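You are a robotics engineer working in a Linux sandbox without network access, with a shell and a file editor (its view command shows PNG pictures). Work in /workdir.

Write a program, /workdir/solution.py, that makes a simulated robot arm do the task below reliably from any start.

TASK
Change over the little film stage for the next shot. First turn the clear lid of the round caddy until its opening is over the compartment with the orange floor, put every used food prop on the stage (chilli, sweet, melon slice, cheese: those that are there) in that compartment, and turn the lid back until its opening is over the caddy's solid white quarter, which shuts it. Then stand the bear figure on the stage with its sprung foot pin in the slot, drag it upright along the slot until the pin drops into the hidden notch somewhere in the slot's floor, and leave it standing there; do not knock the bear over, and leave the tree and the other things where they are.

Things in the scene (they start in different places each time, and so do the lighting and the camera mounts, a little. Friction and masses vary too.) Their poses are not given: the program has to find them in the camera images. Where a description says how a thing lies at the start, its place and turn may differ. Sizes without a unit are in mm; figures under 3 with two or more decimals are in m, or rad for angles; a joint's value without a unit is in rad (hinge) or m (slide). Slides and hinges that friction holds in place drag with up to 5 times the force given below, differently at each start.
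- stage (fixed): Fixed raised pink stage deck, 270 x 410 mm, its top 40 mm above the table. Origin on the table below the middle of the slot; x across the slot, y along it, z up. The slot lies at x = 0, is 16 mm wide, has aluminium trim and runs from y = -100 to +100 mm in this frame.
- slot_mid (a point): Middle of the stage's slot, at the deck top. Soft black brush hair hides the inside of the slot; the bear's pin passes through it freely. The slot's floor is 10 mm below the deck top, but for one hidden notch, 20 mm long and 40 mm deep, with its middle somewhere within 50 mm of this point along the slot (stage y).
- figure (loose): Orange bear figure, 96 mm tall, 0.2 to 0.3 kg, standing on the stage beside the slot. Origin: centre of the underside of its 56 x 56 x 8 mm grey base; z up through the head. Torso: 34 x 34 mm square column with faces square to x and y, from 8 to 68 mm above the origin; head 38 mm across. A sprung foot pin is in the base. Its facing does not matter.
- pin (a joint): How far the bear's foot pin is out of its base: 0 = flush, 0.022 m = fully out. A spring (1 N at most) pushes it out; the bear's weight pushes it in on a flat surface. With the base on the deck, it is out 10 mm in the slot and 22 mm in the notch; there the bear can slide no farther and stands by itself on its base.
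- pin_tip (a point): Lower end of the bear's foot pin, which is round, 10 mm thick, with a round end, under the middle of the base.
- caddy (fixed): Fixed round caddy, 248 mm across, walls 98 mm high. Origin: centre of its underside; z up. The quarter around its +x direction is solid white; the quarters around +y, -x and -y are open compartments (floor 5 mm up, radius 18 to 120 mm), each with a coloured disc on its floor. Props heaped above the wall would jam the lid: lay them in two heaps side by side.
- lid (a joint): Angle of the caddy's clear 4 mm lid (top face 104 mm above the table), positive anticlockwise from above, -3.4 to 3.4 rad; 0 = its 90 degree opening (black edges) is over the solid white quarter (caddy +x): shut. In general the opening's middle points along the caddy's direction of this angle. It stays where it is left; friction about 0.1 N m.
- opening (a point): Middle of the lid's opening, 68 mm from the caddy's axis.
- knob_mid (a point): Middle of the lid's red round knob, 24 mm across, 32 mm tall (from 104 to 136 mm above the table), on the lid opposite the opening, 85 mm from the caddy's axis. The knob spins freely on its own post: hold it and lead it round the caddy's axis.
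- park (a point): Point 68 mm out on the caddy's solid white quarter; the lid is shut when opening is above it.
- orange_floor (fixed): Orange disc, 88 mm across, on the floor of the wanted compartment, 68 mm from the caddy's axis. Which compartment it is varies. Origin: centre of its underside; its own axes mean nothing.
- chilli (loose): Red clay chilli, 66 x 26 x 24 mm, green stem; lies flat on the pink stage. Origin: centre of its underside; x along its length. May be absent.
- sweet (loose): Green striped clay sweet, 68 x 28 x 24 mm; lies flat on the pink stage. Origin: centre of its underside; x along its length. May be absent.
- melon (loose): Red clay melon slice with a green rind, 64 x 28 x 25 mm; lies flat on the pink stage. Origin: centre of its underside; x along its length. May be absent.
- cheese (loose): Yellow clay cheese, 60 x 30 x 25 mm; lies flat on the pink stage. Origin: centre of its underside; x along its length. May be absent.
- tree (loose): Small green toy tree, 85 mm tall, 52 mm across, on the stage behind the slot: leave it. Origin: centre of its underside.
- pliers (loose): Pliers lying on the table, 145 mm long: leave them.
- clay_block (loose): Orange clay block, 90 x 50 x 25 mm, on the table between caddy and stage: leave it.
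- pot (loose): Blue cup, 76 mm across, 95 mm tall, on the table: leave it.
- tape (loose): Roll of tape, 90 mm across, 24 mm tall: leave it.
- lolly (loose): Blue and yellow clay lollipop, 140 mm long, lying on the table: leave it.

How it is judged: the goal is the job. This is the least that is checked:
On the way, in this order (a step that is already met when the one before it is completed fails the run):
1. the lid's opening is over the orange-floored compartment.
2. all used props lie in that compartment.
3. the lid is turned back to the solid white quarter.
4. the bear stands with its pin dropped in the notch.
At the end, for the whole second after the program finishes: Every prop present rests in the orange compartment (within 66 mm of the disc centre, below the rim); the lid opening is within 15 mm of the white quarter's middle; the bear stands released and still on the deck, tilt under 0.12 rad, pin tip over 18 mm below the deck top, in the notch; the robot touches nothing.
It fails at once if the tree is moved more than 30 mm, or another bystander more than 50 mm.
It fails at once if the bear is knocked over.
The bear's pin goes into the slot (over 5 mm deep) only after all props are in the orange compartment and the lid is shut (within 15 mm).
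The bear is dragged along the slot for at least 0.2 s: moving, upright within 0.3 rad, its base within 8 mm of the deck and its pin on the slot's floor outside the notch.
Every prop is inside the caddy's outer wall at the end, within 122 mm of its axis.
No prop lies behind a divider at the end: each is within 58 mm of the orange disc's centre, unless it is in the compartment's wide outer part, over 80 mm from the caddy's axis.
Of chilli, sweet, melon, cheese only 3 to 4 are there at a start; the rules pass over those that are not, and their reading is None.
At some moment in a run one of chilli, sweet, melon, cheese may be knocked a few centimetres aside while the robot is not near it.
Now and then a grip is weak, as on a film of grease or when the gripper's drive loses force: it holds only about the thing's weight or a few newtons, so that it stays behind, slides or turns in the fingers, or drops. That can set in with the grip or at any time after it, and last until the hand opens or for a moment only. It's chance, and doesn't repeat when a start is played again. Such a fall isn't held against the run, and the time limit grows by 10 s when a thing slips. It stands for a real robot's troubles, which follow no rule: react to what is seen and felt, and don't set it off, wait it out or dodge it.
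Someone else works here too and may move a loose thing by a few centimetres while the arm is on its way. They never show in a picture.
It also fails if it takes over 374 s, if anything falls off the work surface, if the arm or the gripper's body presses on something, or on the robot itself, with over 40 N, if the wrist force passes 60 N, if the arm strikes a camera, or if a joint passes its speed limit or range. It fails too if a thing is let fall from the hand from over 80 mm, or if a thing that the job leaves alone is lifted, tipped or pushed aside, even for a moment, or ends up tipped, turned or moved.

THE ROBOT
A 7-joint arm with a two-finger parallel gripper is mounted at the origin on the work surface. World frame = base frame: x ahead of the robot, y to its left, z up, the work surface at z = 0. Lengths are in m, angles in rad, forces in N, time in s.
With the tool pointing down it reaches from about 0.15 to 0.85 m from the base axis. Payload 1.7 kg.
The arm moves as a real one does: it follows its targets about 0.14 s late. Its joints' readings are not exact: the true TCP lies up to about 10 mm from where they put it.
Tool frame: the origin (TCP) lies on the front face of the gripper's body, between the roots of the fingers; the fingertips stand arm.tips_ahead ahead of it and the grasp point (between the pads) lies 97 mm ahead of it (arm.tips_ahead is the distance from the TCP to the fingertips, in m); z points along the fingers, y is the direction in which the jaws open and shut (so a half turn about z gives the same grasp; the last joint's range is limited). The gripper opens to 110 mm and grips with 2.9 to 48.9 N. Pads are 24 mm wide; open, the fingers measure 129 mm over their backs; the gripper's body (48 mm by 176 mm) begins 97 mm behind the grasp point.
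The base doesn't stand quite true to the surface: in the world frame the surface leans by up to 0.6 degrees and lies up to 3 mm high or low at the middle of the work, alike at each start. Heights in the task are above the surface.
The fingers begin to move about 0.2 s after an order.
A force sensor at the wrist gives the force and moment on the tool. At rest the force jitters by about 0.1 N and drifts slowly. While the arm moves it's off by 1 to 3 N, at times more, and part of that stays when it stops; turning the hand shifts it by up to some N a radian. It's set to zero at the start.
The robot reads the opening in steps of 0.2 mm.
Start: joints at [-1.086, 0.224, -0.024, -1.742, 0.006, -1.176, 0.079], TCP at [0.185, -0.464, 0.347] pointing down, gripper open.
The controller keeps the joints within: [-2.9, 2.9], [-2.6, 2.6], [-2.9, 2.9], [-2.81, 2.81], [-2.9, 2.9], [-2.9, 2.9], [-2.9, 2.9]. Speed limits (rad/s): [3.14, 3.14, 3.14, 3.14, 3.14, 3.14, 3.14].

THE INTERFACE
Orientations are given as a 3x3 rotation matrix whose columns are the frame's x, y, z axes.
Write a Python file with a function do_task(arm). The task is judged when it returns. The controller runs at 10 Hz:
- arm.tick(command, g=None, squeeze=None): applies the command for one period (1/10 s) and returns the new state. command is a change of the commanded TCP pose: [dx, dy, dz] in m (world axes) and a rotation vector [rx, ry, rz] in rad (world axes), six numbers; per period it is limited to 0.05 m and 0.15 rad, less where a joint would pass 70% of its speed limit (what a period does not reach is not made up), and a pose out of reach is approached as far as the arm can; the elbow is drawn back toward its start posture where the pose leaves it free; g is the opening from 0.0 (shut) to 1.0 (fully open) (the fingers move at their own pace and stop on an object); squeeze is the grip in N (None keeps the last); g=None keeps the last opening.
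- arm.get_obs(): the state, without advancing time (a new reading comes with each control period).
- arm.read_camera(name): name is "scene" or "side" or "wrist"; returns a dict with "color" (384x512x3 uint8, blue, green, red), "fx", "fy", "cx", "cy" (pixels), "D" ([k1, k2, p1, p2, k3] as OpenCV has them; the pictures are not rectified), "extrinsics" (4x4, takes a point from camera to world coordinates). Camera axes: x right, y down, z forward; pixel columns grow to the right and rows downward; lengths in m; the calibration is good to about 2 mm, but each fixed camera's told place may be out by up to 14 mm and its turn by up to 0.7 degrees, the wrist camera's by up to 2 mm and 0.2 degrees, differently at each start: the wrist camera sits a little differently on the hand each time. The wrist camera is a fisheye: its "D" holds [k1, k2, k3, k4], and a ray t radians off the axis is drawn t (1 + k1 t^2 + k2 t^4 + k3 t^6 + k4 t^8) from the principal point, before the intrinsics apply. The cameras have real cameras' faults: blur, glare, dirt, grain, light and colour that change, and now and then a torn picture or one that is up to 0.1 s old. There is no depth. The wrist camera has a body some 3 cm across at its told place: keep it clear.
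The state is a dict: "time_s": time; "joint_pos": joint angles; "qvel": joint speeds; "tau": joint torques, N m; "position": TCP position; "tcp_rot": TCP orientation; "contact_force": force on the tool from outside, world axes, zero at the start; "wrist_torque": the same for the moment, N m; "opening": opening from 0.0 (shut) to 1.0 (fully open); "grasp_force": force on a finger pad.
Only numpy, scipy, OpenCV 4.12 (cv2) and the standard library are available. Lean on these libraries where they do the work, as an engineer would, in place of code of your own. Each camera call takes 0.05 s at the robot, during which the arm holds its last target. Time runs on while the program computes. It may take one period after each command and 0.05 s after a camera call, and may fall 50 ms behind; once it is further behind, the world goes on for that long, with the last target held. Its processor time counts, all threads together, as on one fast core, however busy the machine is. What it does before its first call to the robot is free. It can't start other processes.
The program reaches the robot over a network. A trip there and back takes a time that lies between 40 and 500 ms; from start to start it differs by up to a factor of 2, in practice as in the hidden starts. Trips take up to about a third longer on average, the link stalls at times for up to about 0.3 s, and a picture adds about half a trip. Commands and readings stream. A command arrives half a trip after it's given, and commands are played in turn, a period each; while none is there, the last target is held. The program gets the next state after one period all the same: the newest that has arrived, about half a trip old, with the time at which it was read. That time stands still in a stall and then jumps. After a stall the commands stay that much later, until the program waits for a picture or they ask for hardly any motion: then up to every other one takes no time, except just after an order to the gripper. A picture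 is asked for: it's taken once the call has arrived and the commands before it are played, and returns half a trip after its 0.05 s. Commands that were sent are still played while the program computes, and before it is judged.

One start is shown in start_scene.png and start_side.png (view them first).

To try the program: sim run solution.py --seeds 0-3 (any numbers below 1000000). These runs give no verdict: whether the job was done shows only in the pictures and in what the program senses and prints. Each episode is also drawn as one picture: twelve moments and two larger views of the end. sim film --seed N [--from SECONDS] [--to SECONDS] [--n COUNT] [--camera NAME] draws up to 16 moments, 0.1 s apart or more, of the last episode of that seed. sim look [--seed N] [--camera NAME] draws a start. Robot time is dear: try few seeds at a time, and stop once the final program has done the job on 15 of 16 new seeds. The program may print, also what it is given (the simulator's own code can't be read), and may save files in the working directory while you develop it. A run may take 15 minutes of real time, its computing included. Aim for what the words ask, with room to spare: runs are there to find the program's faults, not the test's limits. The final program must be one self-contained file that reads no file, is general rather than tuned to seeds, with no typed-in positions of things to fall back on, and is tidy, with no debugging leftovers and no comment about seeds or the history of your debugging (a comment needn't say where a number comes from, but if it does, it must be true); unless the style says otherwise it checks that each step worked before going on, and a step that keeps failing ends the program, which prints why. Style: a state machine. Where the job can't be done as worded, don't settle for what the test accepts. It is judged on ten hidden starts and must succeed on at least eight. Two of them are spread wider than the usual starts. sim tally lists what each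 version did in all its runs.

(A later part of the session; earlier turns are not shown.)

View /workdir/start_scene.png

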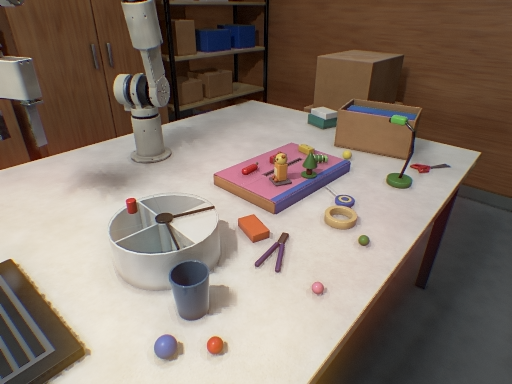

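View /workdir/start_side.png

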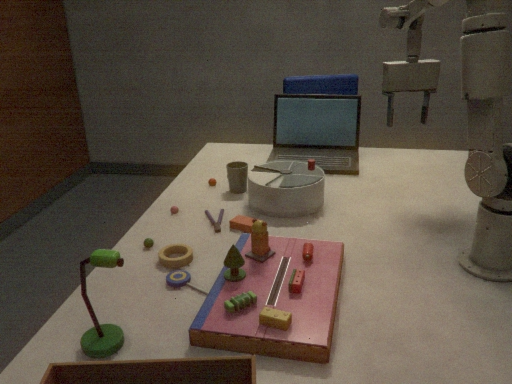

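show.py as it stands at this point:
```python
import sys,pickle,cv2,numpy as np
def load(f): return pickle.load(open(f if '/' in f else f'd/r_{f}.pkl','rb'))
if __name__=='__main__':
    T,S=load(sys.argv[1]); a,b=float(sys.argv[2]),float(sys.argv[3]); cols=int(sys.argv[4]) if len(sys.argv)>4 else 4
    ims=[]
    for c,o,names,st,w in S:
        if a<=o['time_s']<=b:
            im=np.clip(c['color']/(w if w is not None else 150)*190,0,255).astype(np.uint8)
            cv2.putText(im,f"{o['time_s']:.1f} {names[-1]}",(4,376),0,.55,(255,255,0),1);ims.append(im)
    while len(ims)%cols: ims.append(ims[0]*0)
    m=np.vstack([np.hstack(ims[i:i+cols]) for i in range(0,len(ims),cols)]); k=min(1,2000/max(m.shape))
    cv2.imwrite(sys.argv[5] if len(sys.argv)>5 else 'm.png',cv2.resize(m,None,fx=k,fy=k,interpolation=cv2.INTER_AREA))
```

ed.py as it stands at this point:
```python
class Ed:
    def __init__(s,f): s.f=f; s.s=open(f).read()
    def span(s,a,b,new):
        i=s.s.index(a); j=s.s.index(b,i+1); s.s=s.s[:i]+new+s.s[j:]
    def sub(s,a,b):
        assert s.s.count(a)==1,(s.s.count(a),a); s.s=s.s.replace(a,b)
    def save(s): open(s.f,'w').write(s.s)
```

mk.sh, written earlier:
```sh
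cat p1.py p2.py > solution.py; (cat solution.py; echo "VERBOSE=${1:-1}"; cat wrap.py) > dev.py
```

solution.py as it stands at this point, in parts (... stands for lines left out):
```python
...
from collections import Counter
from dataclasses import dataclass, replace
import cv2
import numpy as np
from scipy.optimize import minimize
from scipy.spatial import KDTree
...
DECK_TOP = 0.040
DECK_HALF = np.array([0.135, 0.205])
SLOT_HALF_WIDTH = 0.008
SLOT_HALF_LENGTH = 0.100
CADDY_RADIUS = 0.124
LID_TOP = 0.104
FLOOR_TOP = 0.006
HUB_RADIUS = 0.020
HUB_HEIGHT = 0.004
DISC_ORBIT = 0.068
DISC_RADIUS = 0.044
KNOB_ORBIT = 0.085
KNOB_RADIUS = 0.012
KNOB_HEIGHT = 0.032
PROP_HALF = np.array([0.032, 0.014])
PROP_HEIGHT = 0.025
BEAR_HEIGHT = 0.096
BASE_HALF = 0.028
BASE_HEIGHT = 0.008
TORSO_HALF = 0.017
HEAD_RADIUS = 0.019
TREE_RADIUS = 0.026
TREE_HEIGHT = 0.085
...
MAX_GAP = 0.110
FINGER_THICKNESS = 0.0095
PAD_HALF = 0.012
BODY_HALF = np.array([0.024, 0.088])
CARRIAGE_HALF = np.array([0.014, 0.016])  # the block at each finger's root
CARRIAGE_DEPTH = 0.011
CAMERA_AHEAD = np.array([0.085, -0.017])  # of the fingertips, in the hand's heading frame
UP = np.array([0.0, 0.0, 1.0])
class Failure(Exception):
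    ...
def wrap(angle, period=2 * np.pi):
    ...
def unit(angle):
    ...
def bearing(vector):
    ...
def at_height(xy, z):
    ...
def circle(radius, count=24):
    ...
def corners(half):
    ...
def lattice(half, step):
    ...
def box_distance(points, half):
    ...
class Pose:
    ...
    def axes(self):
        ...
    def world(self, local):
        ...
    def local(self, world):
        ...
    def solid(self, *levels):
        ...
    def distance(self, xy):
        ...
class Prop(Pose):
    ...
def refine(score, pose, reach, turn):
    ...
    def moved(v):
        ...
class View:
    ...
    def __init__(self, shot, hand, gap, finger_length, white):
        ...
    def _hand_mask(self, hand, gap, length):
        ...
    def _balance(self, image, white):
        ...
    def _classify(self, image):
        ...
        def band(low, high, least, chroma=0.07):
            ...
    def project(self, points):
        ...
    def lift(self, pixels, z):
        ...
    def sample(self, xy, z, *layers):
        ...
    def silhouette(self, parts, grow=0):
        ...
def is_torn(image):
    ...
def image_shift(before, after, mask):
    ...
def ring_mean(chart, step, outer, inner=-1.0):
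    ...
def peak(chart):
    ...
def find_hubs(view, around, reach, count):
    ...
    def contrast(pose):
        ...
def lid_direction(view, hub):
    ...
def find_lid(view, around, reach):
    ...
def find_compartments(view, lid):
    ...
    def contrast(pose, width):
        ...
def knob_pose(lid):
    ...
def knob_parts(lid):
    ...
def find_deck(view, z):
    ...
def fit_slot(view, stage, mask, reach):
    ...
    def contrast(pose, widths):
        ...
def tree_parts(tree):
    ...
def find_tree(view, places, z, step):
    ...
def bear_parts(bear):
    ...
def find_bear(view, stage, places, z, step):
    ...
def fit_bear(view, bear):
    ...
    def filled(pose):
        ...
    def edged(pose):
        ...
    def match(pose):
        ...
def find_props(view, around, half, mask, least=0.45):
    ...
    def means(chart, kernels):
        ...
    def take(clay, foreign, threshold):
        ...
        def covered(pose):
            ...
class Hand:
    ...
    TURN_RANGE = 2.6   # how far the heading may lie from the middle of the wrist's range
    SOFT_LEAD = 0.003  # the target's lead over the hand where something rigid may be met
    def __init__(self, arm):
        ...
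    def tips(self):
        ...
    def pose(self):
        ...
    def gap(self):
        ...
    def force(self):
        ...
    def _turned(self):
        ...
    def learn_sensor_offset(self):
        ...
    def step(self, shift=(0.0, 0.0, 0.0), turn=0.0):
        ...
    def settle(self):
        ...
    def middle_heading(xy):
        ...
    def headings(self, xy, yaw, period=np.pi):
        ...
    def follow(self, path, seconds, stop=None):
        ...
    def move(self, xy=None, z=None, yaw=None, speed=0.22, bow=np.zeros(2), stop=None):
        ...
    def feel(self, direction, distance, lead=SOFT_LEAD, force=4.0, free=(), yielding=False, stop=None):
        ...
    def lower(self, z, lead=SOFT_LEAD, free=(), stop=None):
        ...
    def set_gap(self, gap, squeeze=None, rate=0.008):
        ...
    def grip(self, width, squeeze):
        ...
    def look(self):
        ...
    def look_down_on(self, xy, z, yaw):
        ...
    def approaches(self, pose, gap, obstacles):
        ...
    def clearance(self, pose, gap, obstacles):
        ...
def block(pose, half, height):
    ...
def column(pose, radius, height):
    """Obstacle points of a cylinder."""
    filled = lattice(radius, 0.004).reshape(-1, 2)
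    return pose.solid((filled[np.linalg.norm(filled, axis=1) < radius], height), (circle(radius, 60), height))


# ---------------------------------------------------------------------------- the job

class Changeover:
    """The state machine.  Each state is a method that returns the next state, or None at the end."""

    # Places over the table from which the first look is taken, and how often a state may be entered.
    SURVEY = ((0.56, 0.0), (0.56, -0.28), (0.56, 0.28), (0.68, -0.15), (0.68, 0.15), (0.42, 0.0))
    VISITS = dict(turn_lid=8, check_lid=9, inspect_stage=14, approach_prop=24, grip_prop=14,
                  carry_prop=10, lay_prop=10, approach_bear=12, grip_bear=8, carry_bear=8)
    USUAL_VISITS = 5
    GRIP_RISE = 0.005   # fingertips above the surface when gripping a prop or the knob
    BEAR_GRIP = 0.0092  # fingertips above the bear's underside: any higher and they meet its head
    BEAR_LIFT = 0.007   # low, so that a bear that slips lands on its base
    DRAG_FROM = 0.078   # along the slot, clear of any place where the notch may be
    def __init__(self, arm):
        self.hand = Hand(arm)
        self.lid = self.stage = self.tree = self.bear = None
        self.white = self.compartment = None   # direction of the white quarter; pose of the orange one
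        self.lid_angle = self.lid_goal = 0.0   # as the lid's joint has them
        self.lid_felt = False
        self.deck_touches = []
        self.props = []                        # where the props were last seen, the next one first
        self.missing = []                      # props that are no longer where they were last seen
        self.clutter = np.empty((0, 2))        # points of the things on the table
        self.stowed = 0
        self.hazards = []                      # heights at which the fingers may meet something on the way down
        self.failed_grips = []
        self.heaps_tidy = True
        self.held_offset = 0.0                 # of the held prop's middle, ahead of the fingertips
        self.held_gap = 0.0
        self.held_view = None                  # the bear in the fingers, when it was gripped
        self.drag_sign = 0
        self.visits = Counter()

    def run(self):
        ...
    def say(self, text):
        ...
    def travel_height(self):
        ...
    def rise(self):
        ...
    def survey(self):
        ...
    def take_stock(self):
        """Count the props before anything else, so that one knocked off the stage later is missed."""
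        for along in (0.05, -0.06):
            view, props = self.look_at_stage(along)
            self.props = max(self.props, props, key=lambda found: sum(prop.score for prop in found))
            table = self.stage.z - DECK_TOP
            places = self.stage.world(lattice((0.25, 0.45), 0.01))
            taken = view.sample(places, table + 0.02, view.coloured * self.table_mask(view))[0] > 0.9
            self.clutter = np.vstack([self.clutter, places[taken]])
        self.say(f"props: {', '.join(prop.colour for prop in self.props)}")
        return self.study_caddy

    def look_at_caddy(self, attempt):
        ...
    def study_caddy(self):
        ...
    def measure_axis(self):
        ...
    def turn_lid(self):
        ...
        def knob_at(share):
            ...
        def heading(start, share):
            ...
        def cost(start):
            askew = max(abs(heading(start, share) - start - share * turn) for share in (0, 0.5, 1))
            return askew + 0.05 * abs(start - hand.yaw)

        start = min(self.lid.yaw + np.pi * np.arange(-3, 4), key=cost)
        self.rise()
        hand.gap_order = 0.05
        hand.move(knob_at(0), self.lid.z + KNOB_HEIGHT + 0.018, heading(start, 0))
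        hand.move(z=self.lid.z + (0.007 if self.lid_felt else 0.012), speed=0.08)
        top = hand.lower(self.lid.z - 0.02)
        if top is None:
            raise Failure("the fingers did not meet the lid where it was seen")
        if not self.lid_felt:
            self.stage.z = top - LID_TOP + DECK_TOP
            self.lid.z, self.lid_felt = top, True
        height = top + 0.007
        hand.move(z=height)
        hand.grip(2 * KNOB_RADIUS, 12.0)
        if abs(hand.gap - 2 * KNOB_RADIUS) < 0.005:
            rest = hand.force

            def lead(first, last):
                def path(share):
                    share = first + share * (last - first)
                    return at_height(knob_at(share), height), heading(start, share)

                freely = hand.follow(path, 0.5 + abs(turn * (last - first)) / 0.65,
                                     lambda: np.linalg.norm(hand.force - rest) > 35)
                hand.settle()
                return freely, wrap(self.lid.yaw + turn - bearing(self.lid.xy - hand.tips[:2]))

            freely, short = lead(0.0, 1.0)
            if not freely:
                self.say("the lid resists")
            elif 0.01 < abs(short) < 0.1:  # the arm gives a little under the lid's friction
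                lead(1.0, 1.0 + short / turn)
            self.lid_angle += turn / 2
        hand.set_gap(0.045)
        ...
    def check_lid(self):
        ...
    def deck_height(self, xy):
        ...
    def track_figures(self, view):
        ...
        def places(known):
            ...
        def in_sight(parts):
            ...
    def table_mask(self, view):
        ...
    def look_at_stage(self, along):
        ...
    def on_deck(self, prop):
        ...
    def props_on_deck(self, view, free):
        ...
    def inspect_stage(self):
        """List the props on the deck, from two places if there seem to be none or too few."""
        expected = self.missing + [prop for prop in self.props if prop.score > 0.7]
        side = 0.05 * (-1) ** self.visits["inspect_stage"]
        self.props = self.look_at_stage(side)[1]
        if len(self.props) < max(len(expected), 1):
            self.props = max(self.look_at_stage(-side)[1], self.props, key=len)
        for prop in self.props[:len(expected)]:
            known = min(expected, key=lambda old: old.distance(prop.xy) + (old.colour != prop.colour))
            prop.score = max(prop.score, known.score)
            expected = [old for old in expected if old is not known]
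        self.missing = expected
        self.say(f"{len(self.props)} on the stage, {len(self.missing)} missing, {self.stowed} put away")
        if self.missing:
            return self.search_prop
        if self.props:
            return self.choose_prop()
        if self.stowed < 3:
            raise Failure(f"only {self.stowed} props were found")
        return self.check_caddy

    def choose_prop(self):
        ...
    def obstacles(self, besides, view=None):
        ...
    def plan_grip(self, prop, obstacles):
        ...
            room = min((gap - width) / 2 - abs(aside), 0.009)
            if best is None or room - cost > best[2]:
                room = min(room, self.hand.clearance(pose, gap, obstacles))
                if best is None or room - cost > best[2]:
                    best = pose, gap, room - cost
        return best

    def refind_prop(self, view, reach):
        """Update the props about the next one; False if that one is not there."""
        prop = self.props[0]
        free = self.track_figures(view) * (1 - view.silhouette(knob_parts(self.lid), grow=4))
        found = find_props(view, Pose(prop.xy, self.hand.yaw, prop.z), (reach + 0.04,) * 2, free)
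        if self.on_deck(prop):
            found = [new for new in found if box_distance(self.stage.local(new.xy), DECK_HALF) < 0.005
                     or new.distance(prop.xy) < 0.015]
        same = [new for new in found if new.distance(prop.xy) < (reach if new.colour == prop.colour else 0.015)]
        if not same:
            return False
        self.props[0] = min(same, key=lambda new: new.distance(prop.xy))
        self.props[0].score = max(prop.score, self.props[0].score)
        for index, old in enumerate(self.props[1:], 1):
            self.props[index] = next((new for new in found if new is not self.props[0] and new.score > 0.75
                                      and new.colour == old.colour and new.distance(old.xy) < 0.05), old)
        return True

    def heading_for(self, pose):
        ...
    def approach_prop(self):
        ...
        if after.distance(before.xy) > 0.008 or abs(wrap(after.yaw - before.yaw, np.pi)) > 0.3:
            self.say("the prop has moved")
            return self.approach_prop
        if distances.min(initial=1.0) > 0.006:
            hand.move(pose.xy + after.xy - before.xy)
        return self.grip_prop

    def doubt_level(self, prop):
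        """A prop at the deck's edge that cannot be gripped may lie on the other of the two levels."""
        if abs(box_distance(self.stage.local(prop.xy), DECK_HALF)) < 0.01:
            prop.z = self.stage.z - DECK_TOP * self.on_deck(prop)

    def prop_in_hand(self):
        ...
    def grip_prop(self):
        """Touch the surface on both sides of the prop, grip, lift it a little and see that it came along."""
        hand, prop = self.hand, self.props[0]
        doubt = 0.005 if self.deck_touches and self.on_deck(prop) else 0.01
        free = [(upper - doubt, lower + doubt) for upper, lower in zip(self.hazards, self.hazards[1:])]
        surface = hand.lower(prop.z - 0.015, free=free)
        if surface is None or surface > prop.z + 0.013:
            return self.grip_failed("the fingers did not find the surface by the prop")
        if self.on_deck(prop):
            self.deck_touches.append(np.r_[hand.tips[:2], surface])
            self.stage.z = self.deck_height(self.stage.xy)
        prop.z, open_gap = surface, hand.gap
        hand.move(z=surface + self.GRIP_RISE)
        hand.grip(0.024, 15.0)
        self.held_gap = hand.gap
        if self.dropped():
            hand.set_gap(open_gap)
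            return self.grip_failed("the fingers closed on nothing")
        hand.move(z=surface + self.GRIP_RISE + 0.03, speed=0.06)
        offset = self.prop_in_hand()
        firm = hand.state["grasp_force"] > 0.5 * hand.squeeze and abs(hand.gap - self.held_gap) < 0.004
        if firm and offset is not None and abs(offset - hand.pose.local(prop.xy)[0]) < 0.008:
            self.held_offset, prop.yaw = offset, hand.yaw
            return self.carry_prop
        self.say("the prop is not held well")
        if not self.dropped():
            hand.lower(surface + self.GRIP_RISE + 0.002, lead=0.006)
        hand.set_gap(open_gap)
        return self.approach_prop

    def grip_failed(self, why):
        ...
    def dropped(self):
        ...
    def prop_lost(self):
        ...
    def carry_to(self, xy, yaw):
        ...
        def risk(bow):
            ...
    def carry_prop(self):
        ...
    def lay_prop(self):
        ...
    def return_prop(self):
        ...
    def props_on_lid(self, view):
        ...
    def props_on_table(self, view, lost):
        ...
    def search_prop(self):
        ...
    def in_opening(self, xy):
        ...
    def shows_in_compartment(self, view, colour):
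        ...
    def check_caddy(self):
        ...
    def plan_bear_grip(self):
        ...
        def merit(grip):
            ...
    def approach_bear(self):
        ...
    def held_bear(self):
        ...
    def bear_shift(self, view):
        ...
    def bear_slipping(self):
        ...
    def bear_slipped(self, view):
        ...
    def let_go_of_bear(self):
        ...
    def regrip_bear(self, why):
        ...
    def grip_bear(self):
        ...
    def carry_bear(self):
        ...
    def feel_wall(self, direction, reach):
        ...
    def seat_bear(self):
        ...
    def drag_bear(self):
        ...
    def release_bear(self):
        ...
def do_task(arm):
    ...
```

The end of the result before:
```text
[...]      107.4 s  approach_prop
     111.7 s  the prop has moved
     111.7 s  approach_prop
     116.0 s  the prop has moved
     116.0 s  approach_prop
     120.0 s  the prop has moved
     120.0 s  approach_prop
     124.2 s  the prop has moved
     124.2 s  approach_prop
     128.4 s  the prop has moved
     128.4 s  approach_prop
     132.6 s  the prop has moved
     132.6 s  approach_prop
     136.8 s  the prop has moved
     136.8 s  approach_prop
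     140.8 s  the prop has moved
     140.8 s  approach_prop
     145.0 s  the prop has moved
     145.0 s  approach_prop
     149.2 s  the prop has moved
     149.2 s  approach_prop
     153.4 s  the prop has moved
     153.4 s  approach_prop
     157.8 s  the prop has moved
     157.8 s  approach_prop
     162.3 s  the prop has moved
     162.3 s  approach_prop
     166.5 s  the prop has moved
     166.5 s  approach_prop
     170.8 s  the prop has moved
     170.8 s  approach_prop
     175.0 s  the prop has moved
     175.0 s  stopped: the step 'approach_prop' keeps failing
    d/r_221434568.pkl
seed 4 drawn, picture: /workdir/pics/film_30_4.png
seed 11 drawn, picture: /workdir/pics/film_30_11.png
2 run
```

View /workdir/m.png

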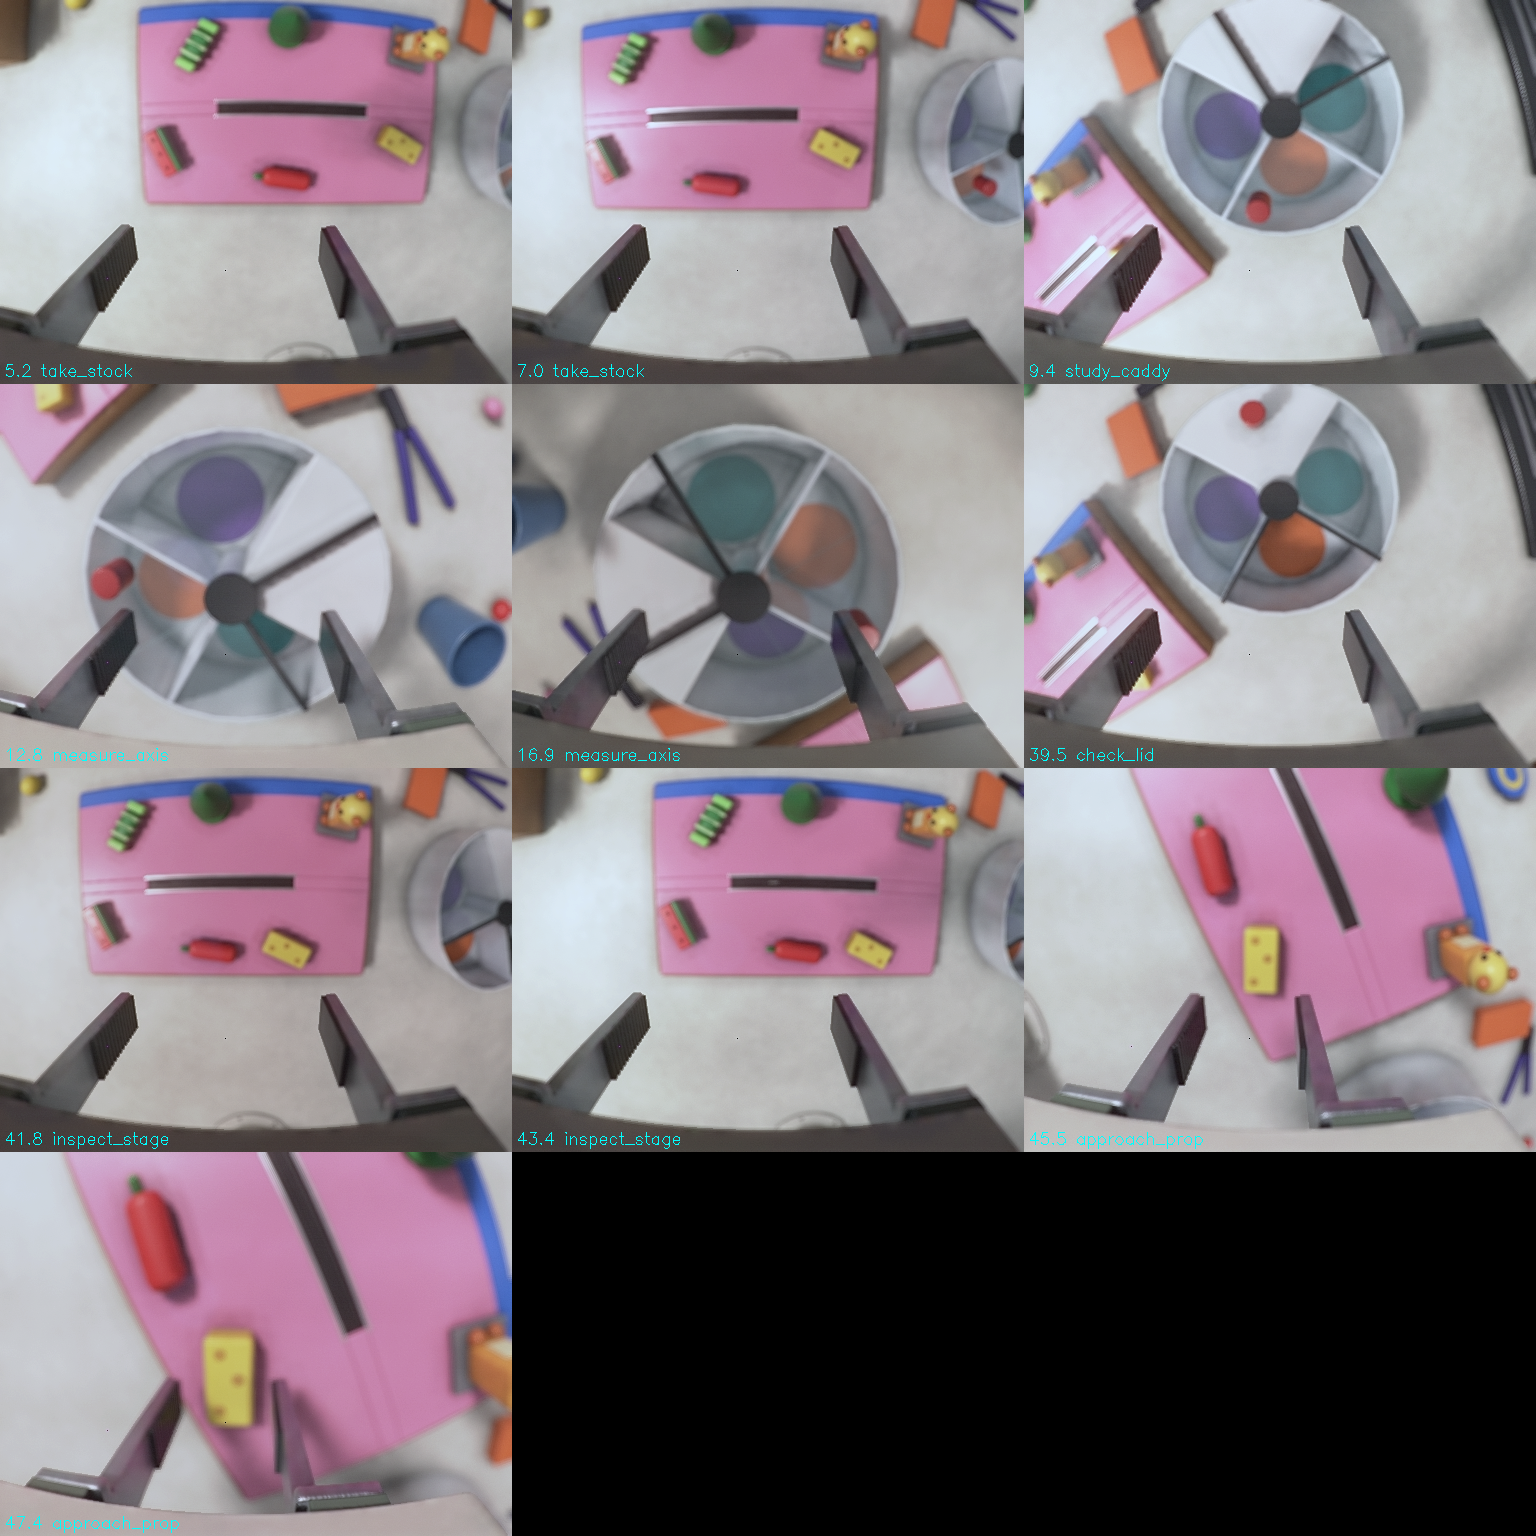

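```bash
cd /workdir; python3 show.py 221434568 74 91 4; python3 show.py 221648080 68 210 6 m2.png
```

View /workdir/m.png

View /workdir/m2.png

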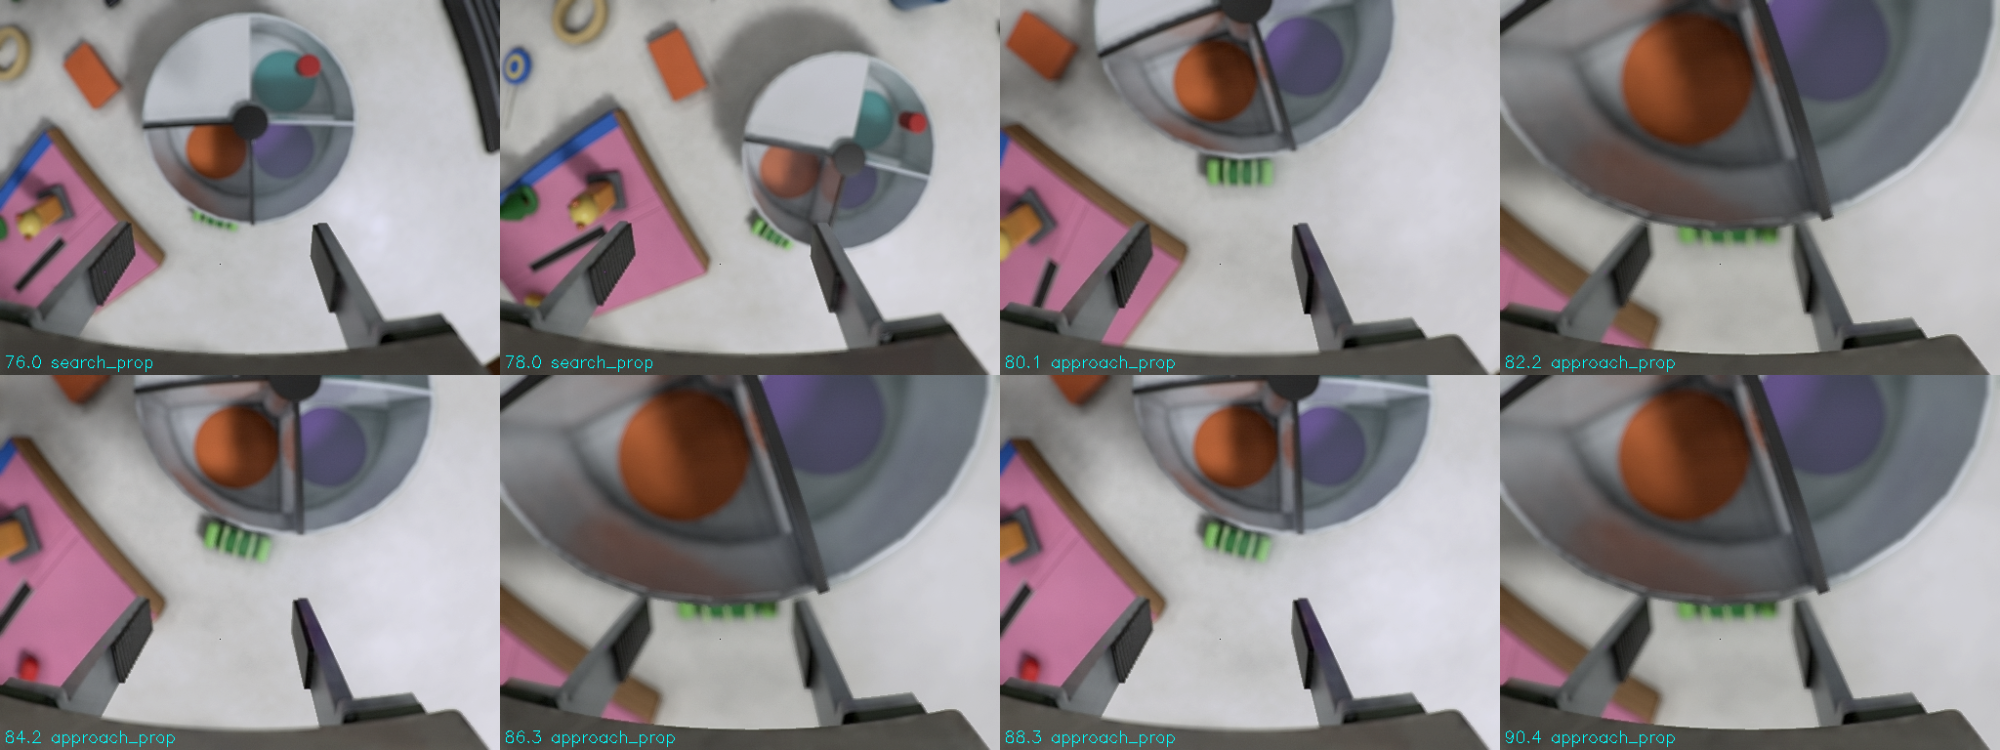

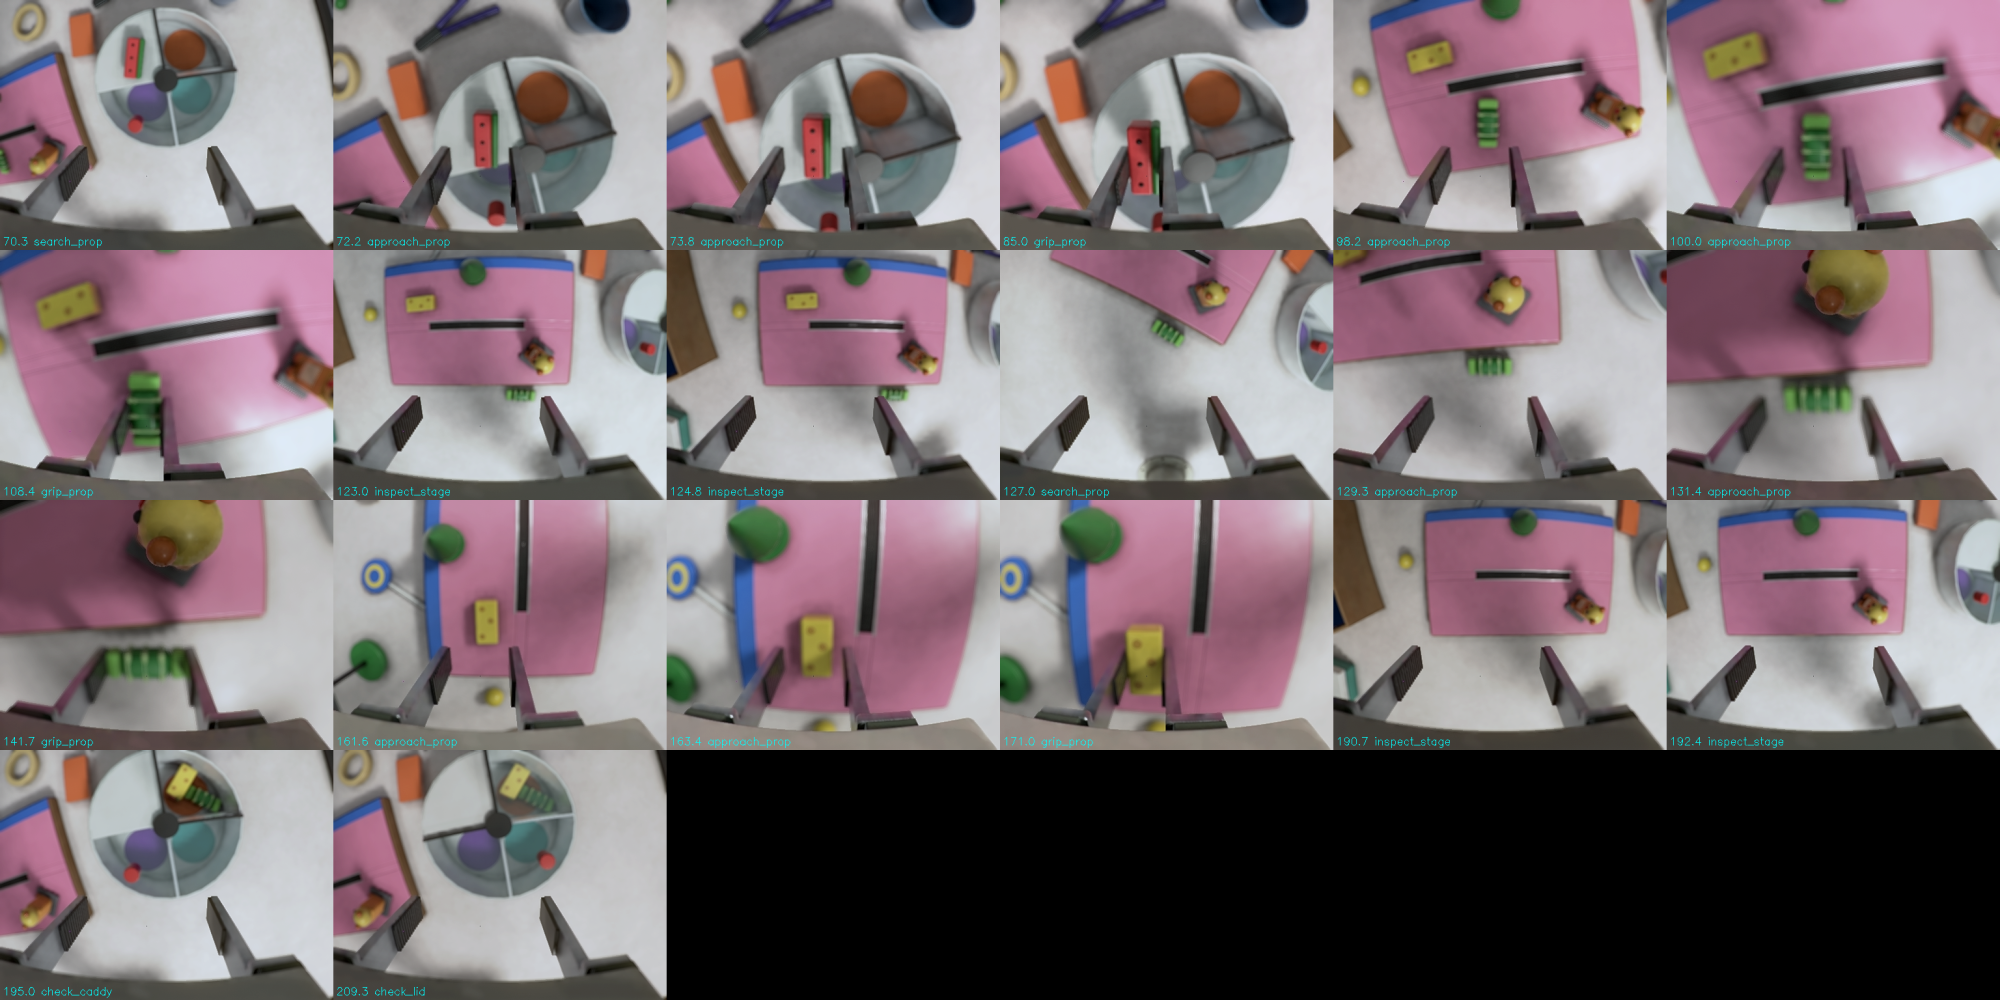

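```bash
cd /workdir; python3 - <<'E'
from ed import Ed
e=Ed('p2.py')
e.span("    def refind_prop","    def doubt_level",'''    def sight_prop(self, view, reach):
        """The next prop as this view shows it, or None; its neighbours are brought up to date."""
        prop = self.props[0]
        free = self.track_figures(view) * (1 - view.silhouette(knob_parts(self.lid), grow=4))
        found = find_props(view, Pose(prop.xy, self.hand.yaw, prop.z), (reach + 0.04,) * 2, free)
        if self.on_deck(prop):
            found = [new for new in found if box_distance(self.stage.local(new.xy), DECK_HALF) < 0.005
                     or new.distance(prop.xy) < 0.015]
        same = min((new for new in found if new.distance(prop.xy) < (reach if new.colour == prop.colour else 0.015)),
                   key=lambda new: new.distance(prop.xy), default=None)
        for index, old in enumerate(self.props[1:], 1):
            self.props[index] = next((new for new in found if new is not same and new.score > 0.75
                                      and new.colour == old.colour and new.distance(old.xy) < 0.05), old)
        return same

    def approach_prop(self):
        """Hover over the prop and find it again, from a second angle if it shows poorly."""
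        hand, prop = self.hand, self.props[0]
        self.rise()
        if self.on_deck(prop):
            prop.z = self.deck_height(prop.xy)
        pose, gap, _ = self.plan_grip(prop, self.obstacles(prop))
        yaw = hand.headings(pose.xy, pose.yaw)[0]
        places = [pose.xy, Pose(prop.xy, yaw).world(-CAMERA_AHEAD)]
        best = None
        for place in places if self.on_deck(prop) else reversed(places):
            hand.gap_order = gap
            hand.move(place, self.travel_height, yaw)
            view = hand.look()
            seen = self.sight_prop(view, 0.07)
            if seen and (not best or seen.score > best.score):
                best, self.prop_view = seen, view
            if best and best.score > 0.75:
                break
        if not best:
            return self.inspect_stage
        self.props[0] = replace(best, score=max(best.score, prop.score))
        return self.descend_to_prop

    def descend_to_prop(self):
        """Plan the grip, come down to just over the prop, and look whether it has moved meanwhile."""
        hand, prop = self.hand, self.props[0]
        obstacles = self.obstacles(prop, self.prop_view)
        pose, gap, _ = self.plan_grip(prop, obstacles)
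        distances, heights = hand.approaches(pose, gap, obstacles)
        room = distances.min(initial=1.0)
        if room < -0.002 * min(1 + self.doubts["room"], 3):
            self.say("no room for the fingers")
            self.doubts["room"] += 1
            self.doubt_level(prop)
            self.props.append(self.props.pop(0))
            return self.approach_prop
        self.hazards = sorted({*heights[distances < 0.012].round(3), pose.z + PROP_HEIGHT, pose.z}, reverse=True)
        hand.move(pose.xy, yaw=hand.headings(pose.xy, pose.yaw)[0])
        if gap != hand.gap_order:
            hand.set_gap(gap)
        hand.move(z=self.hazards[0] + 0.011)
        seen = self.sight_prop(hand.look(), 0.03)
        if seen and seen.distance(prop.xy) < 0.008 and abs(wrap(seen.yaw - prop.yaw, np.pi)) < 0.3:
            if room > 0.006:
                hand.move(pose.xy + seen.xy - prop.xy)
                prop.xy = seen.xy
        elif self.doubted_at is None or prop.distance(self.doubted_at) > 0.008:
            # Unless it is found at the same place once more: then it was only hidden from down here.
            self.say("the prop seems to have moved")
            self.doubted_at = prop.xy
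            return self.approach_prop
        return self.grip_prop

''')
e.sub("        self.failed_grips = []\n","        self.failed_grips = []\n        self.prop_view = self.doubted_at = None\n        self.doubts = Counter()                # about the present prop\n")
e.span("        if firm and offset is not None","        self.say(\"the prop is not held well\")",'''        aimed = hand.pose.local(prop.xy)[0]
        in_place = offset is not None and abs(offset - aimed) < 0.008
        if firm and (in_place or self.doubts["hold"] >= 2):
            self.held_offset, prop.yaw = offset if in_place else aimed, hand.yaw
            self.doubts.clear()
            return self.carry_prop
        self.doubts["hold"] += 1
''')
e.sub("approach_prop=24, grip_prop=14,","approach_prop=24, descend_to_prop=24,\n                  grip_prop=14,")
e.sub("for along in (0.05, -0.06):","for along in (0.06, -0.07):")
e.sub("side = 0.05 * (-1)","side = 0.07 * (-1)")
e.sub("            self.lid_angle += turn / 2\n","            self.lid_angle += turn / 2  # within half a turn of the truth, however far the lid came along\n")
e.save()
E
sh mk.sh; cp inj.py inj_old.py; (cat dev.py; sed -n '/^def _hook/,$p' inj_old.py) > inj.py
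sim run inj.py --seeds 11,12 | grep -v '^ *\. feel' > log2.txt; cat log2.txt
```

```text
seed 11: ran (330.87 s, 3.83 s of it while the program computed)
  peaks (forces smoothed over 0.04 s; joint_speed as a share of its limit): {'wrist_N': 35.54, 'joint_speed': 0.5}; upsets: ['melon knocked at 22.5 s']
  printed:
       0.0 s  survey
       3.3 s  take_stock
       7.4 s  props: yellow, green, red, red
    mode 1
       7.4 s  study_caddy
      10.0 s  measure_axis
      17.4 s  turn_lid
               . grip 23.8 12.0
      32.5 s  check_lid
      34.3 s  the lid is 0.9 degrees from its goal
      34.3 s  inspect_stage
      36.8 s  4 on the stage, 0 missing, 0 put away
      36.8 s  approach_prop
      38.7 s  descend_to_prop
      40.6 s  grip_prop
               . grip 28.0 15.0
               . prop_in_hand -0.4
      49.4 s  carry_prop
    INJECT put [ 0.41760586 -0.13772611] 0.008880665034743516
      67.5 s  the prop has slipped out
      67.5 s  inspect_stage
      72.2 s  3 on the stage, 1 missing, 0 put away
      72.2 s  search_prop
      76.5 s  approach_prop
      78.6 s  descend_to_prop
      81.2 s  the prop seems to have moved
      81.2 s  approach_prop
      83.8 s  descend_to_prop
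      86.3 s  grip_prop
               . grip 67.7 15.0
               . prop_in_hand -2.4
      94.9 s  carry_prop
      96.8 s  lay_prop
     110.2 s  approach_prop
     113.0 s  descend_to_prop
     114.9 s  grip_prop
               . grip 26.5 14.5
               . prop_in_hand 2.4
     121.9 s  carry_prop
    INJECT drop in
     129.7 s  the prop has slipped out
     129.7 s  inspect_stage
     134.7 s  2 on the stage, 1 missing, 1 put away
     134.7 s  search_prop
     137.9 s  the missing prop lies in the compartment
     137.9 s  approach_prop
     141.5 s  descend_to_prop
     143.4 s  grip_prop
               . grip 29.9 6.1
               . prop_in_hand 1.8
     152.7 s  carry_prop
     155.9 s  lay_prop
     165.5 s  approach_prop
     168.7 s  descend_to_prop
     170.5 s  grip_prop
               . grip 27.0 14.9
               . prop_in_hand 0.2
     177.4 s  carry_prop
     180.9 s  lay_prop
     184.6 s  the prop does not pass the opening
     184.6 s  return_prop
     195.1 s  approach_prop
     196.8 s  descend_to_prop
     198.4 s  grip_prop
               . grip 27.0 14.9
               . prop_in_hand -0.4
     205.4 s  carry_prop
     208.9 s  lay_prop
     213.1 s  the prop does not pass the opening
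     213.1 s  return_prop
     224.0 s  approach_prop
     225.6 s  descend_to_prop
     227.4 s  grip_prop
               . grip 26.7 15.0
               . prop_in_hand -1.3
     234.7 s  carry_prop
     238.2 s  lay_prop
     241.9 s  the prop does not pass the opening
     241.9 s  return_prop
     251.7 s  approach_prop
     253.4 s  descend_to_prop
     255.1 s  grip_prop
               . grip 27.0 14.9
               . prop_in_hand -1.2
     263.4 s  carry_prop
     266.9 s  lay_prop
     270.5 s  the prop does not pass the opening
     270.5 s  return_prop
     280.5 s  approach_prop
     282.2 s  descend_to_prop
     284.0 s  grip_prop
               . grip 27.0 14.9
               . prop_in_hand -1.1
     291.1 s  carry_prop
     294.6 s  lay_prop
     298.9 s  the prop does not pass the opening
     298.9 s  return_prop
     310.1 s  approach_prop
     311.8 s  descend_to_prop
     313.5 s  grip_prop
               . grip 27.0 14.9
               . prop_in_hand -1.0
     322.0 s  carry_prop
     325.5 s  lay_prop
     329.3 s  the prop does not pass the opening
     329.3 s  stopped: the step 'return_prop' keeps failing
    d/r_222212099.pkl
seed 12: ran (311.65 s, 7.14 s of it while the program computed)
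  peaks (forces smoothed over 0.04 s; joint_speed as a share of its limit): {'wrist_N': 21.57, 'joint_speed': 0.47}; upsets: ['sweet knocked at 14.7 s']
  printed:
       0.0 s  survey
       5.6 s  take_stock
      10.9 s  props: yellow, red, red, green
    mode 1
      10.9 s  study_caddy
      13.3 s  measure_axis
      20.9 s  turn_lid
               . grip 23.8 12.0
      33.3 s  check_lid
      35.5 s  the lid is -0.3 degrees from its goal
      35.5 s  inspect_stage
      37.9 s  4 on the stage, 0 missing, 0 put away
      37.9 s  approach_prop
      40.1 s  descend_to_prop
      42.2 s  grip_prop
               . grip 29.9 14.9
               . prop_in_hand 1.6
      52.3 s  carry_prop
    INJECT put [ 0.47255367 -0.14498947] 0.010659938257992212
      71.1 s  the prop has slipped out
      71.1 s  inspect_stage
      76.2 s  3 on the stage, 1 missing, 0 put away
      76.2 s  search_prop
      78.8 s  approach_prop
      82.8 s  descend_to_prop
      84.7 s  the prop seems to have moved
      84.7 s  approach_prop
      88.6 s  descend_to_prop
      90.3 s  the prop seems to have moved
      90.3 s  approach_prop
      94.0 s  descend_to_prop
      95.7 s  grip_prop
               . grip 12.0 0.0
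               . prop_in_hand None
     106.3 s  the prop is not held well
     107.8 s  approach_prop
     109.9 s  descend_to_prop
     112.1 s  the prop seems to have moved
     112.1 s  approach_prop
     115.9 s  descend_to_prop
     117.8 s  the prop seems to have moved
     117.8 s  approach_prop
     121.6 s  descend_to_prop
     123.5 s  grip_prop
               . grip 12.0 0.0
               . prop_in_hand None
     135.6 s  the prop is not held well
     137.1 s  approach_prop
     139.2 s  descend_to_prop
     141.1 s  the prop seems to have moved
     141.1 s  approach_prop
     144.9 s  descend_to_prop
     146.7 s  the prop seems to have moved
     146.7 s  approach_prop
     150.5 s  descend_to_prop
     152.4 s  grip_prop
               . grip 12.0 0.0
               . prop_in_hand None
     163.2 s  the prop is not held well
     164.7 s  approach_prop
     166.8 s  descend_to_prop
     168.8 s  the prop seems to have moved
     168.8 s  approach_prop
     171.0 s  descend_to_prop
     173.0 s  the prop seems to have moved
     173.0 s  approach_prop
     175.2 s  descend_to_prop
     177.3 s  grip_prop
               . grip 12.0 0.0
               . prop_in_hand None
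     187.3 s  the prop is not held well
     188.8 s  approach_prop
     190.9 s  descend_to_prop
     193.0 s  grip_prop
               . grip 12.0 0.0
               . prop_in_hand None
     203.2 s  the prop is not held well
     204.7 s  approach_prop
     208.4 s  descend_to_prop
     210.1 s  the prop seems to have moved
     210.1 s  approach_prop
     212.2 s  descend_to_prop
     214.3 s  the prop seems to have moved
     214.3 s  approach_prop
     216.5 s  descend_to_prop
     218.7 s  grip_prop
               . grip 12.0 0.0
               . prop_in_hand None
     228.7 s  the prop is not held well
     230.2 s  approach_prop
     232.4 s  descend_to_prop
     234.5 s  grip_prop
               . grip 12.0 0.0
               . prop_in_hand None
     245.0 s  the prop is not held well
     246.5 s  approach_prop
     250.2 s  descend_to_prop
     252.0 s  the prop seems to have moved
     252.0 s  approach_prop
     254.2 s  descend_to_prop
     256.4 s  the prop seems to have moved
     256.4 s  approach_prop
     258.6 s  descend_to_prop
     260.7 s  grip_prop
               . grip 12.0 0.0
               . prop_in_hand None
     271.1 s  the prop is not held well
     272.7 s  approach_prop
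     274.8 s  descend_to_prop
     277.0 s  grip_prop
               . grip 12.0 0.0
               . prop_in_hand None
     287.1 s  the prop is not held well
     288.7 s  approach_prop
     290.8 s  descend_to_prop
     292.9 s  grip_prop
               . grip 12.0 0.0
               . prop_in_hand None
     303.0 s  the prop is not held well
     304.5 s  approach_prop
     308.3 s  descend_to_prop
     310.0 s  the prop seems to have moved
     310.0 s  stopped: the step 'approach_prop' keeps failing
    d/r_222181003.pkl
seed 11 drawn, picture: /workdir/pics/film_32_11.png
seed 12 drawn, picture: /workdir/pics/film_32_12.png
2 run
```

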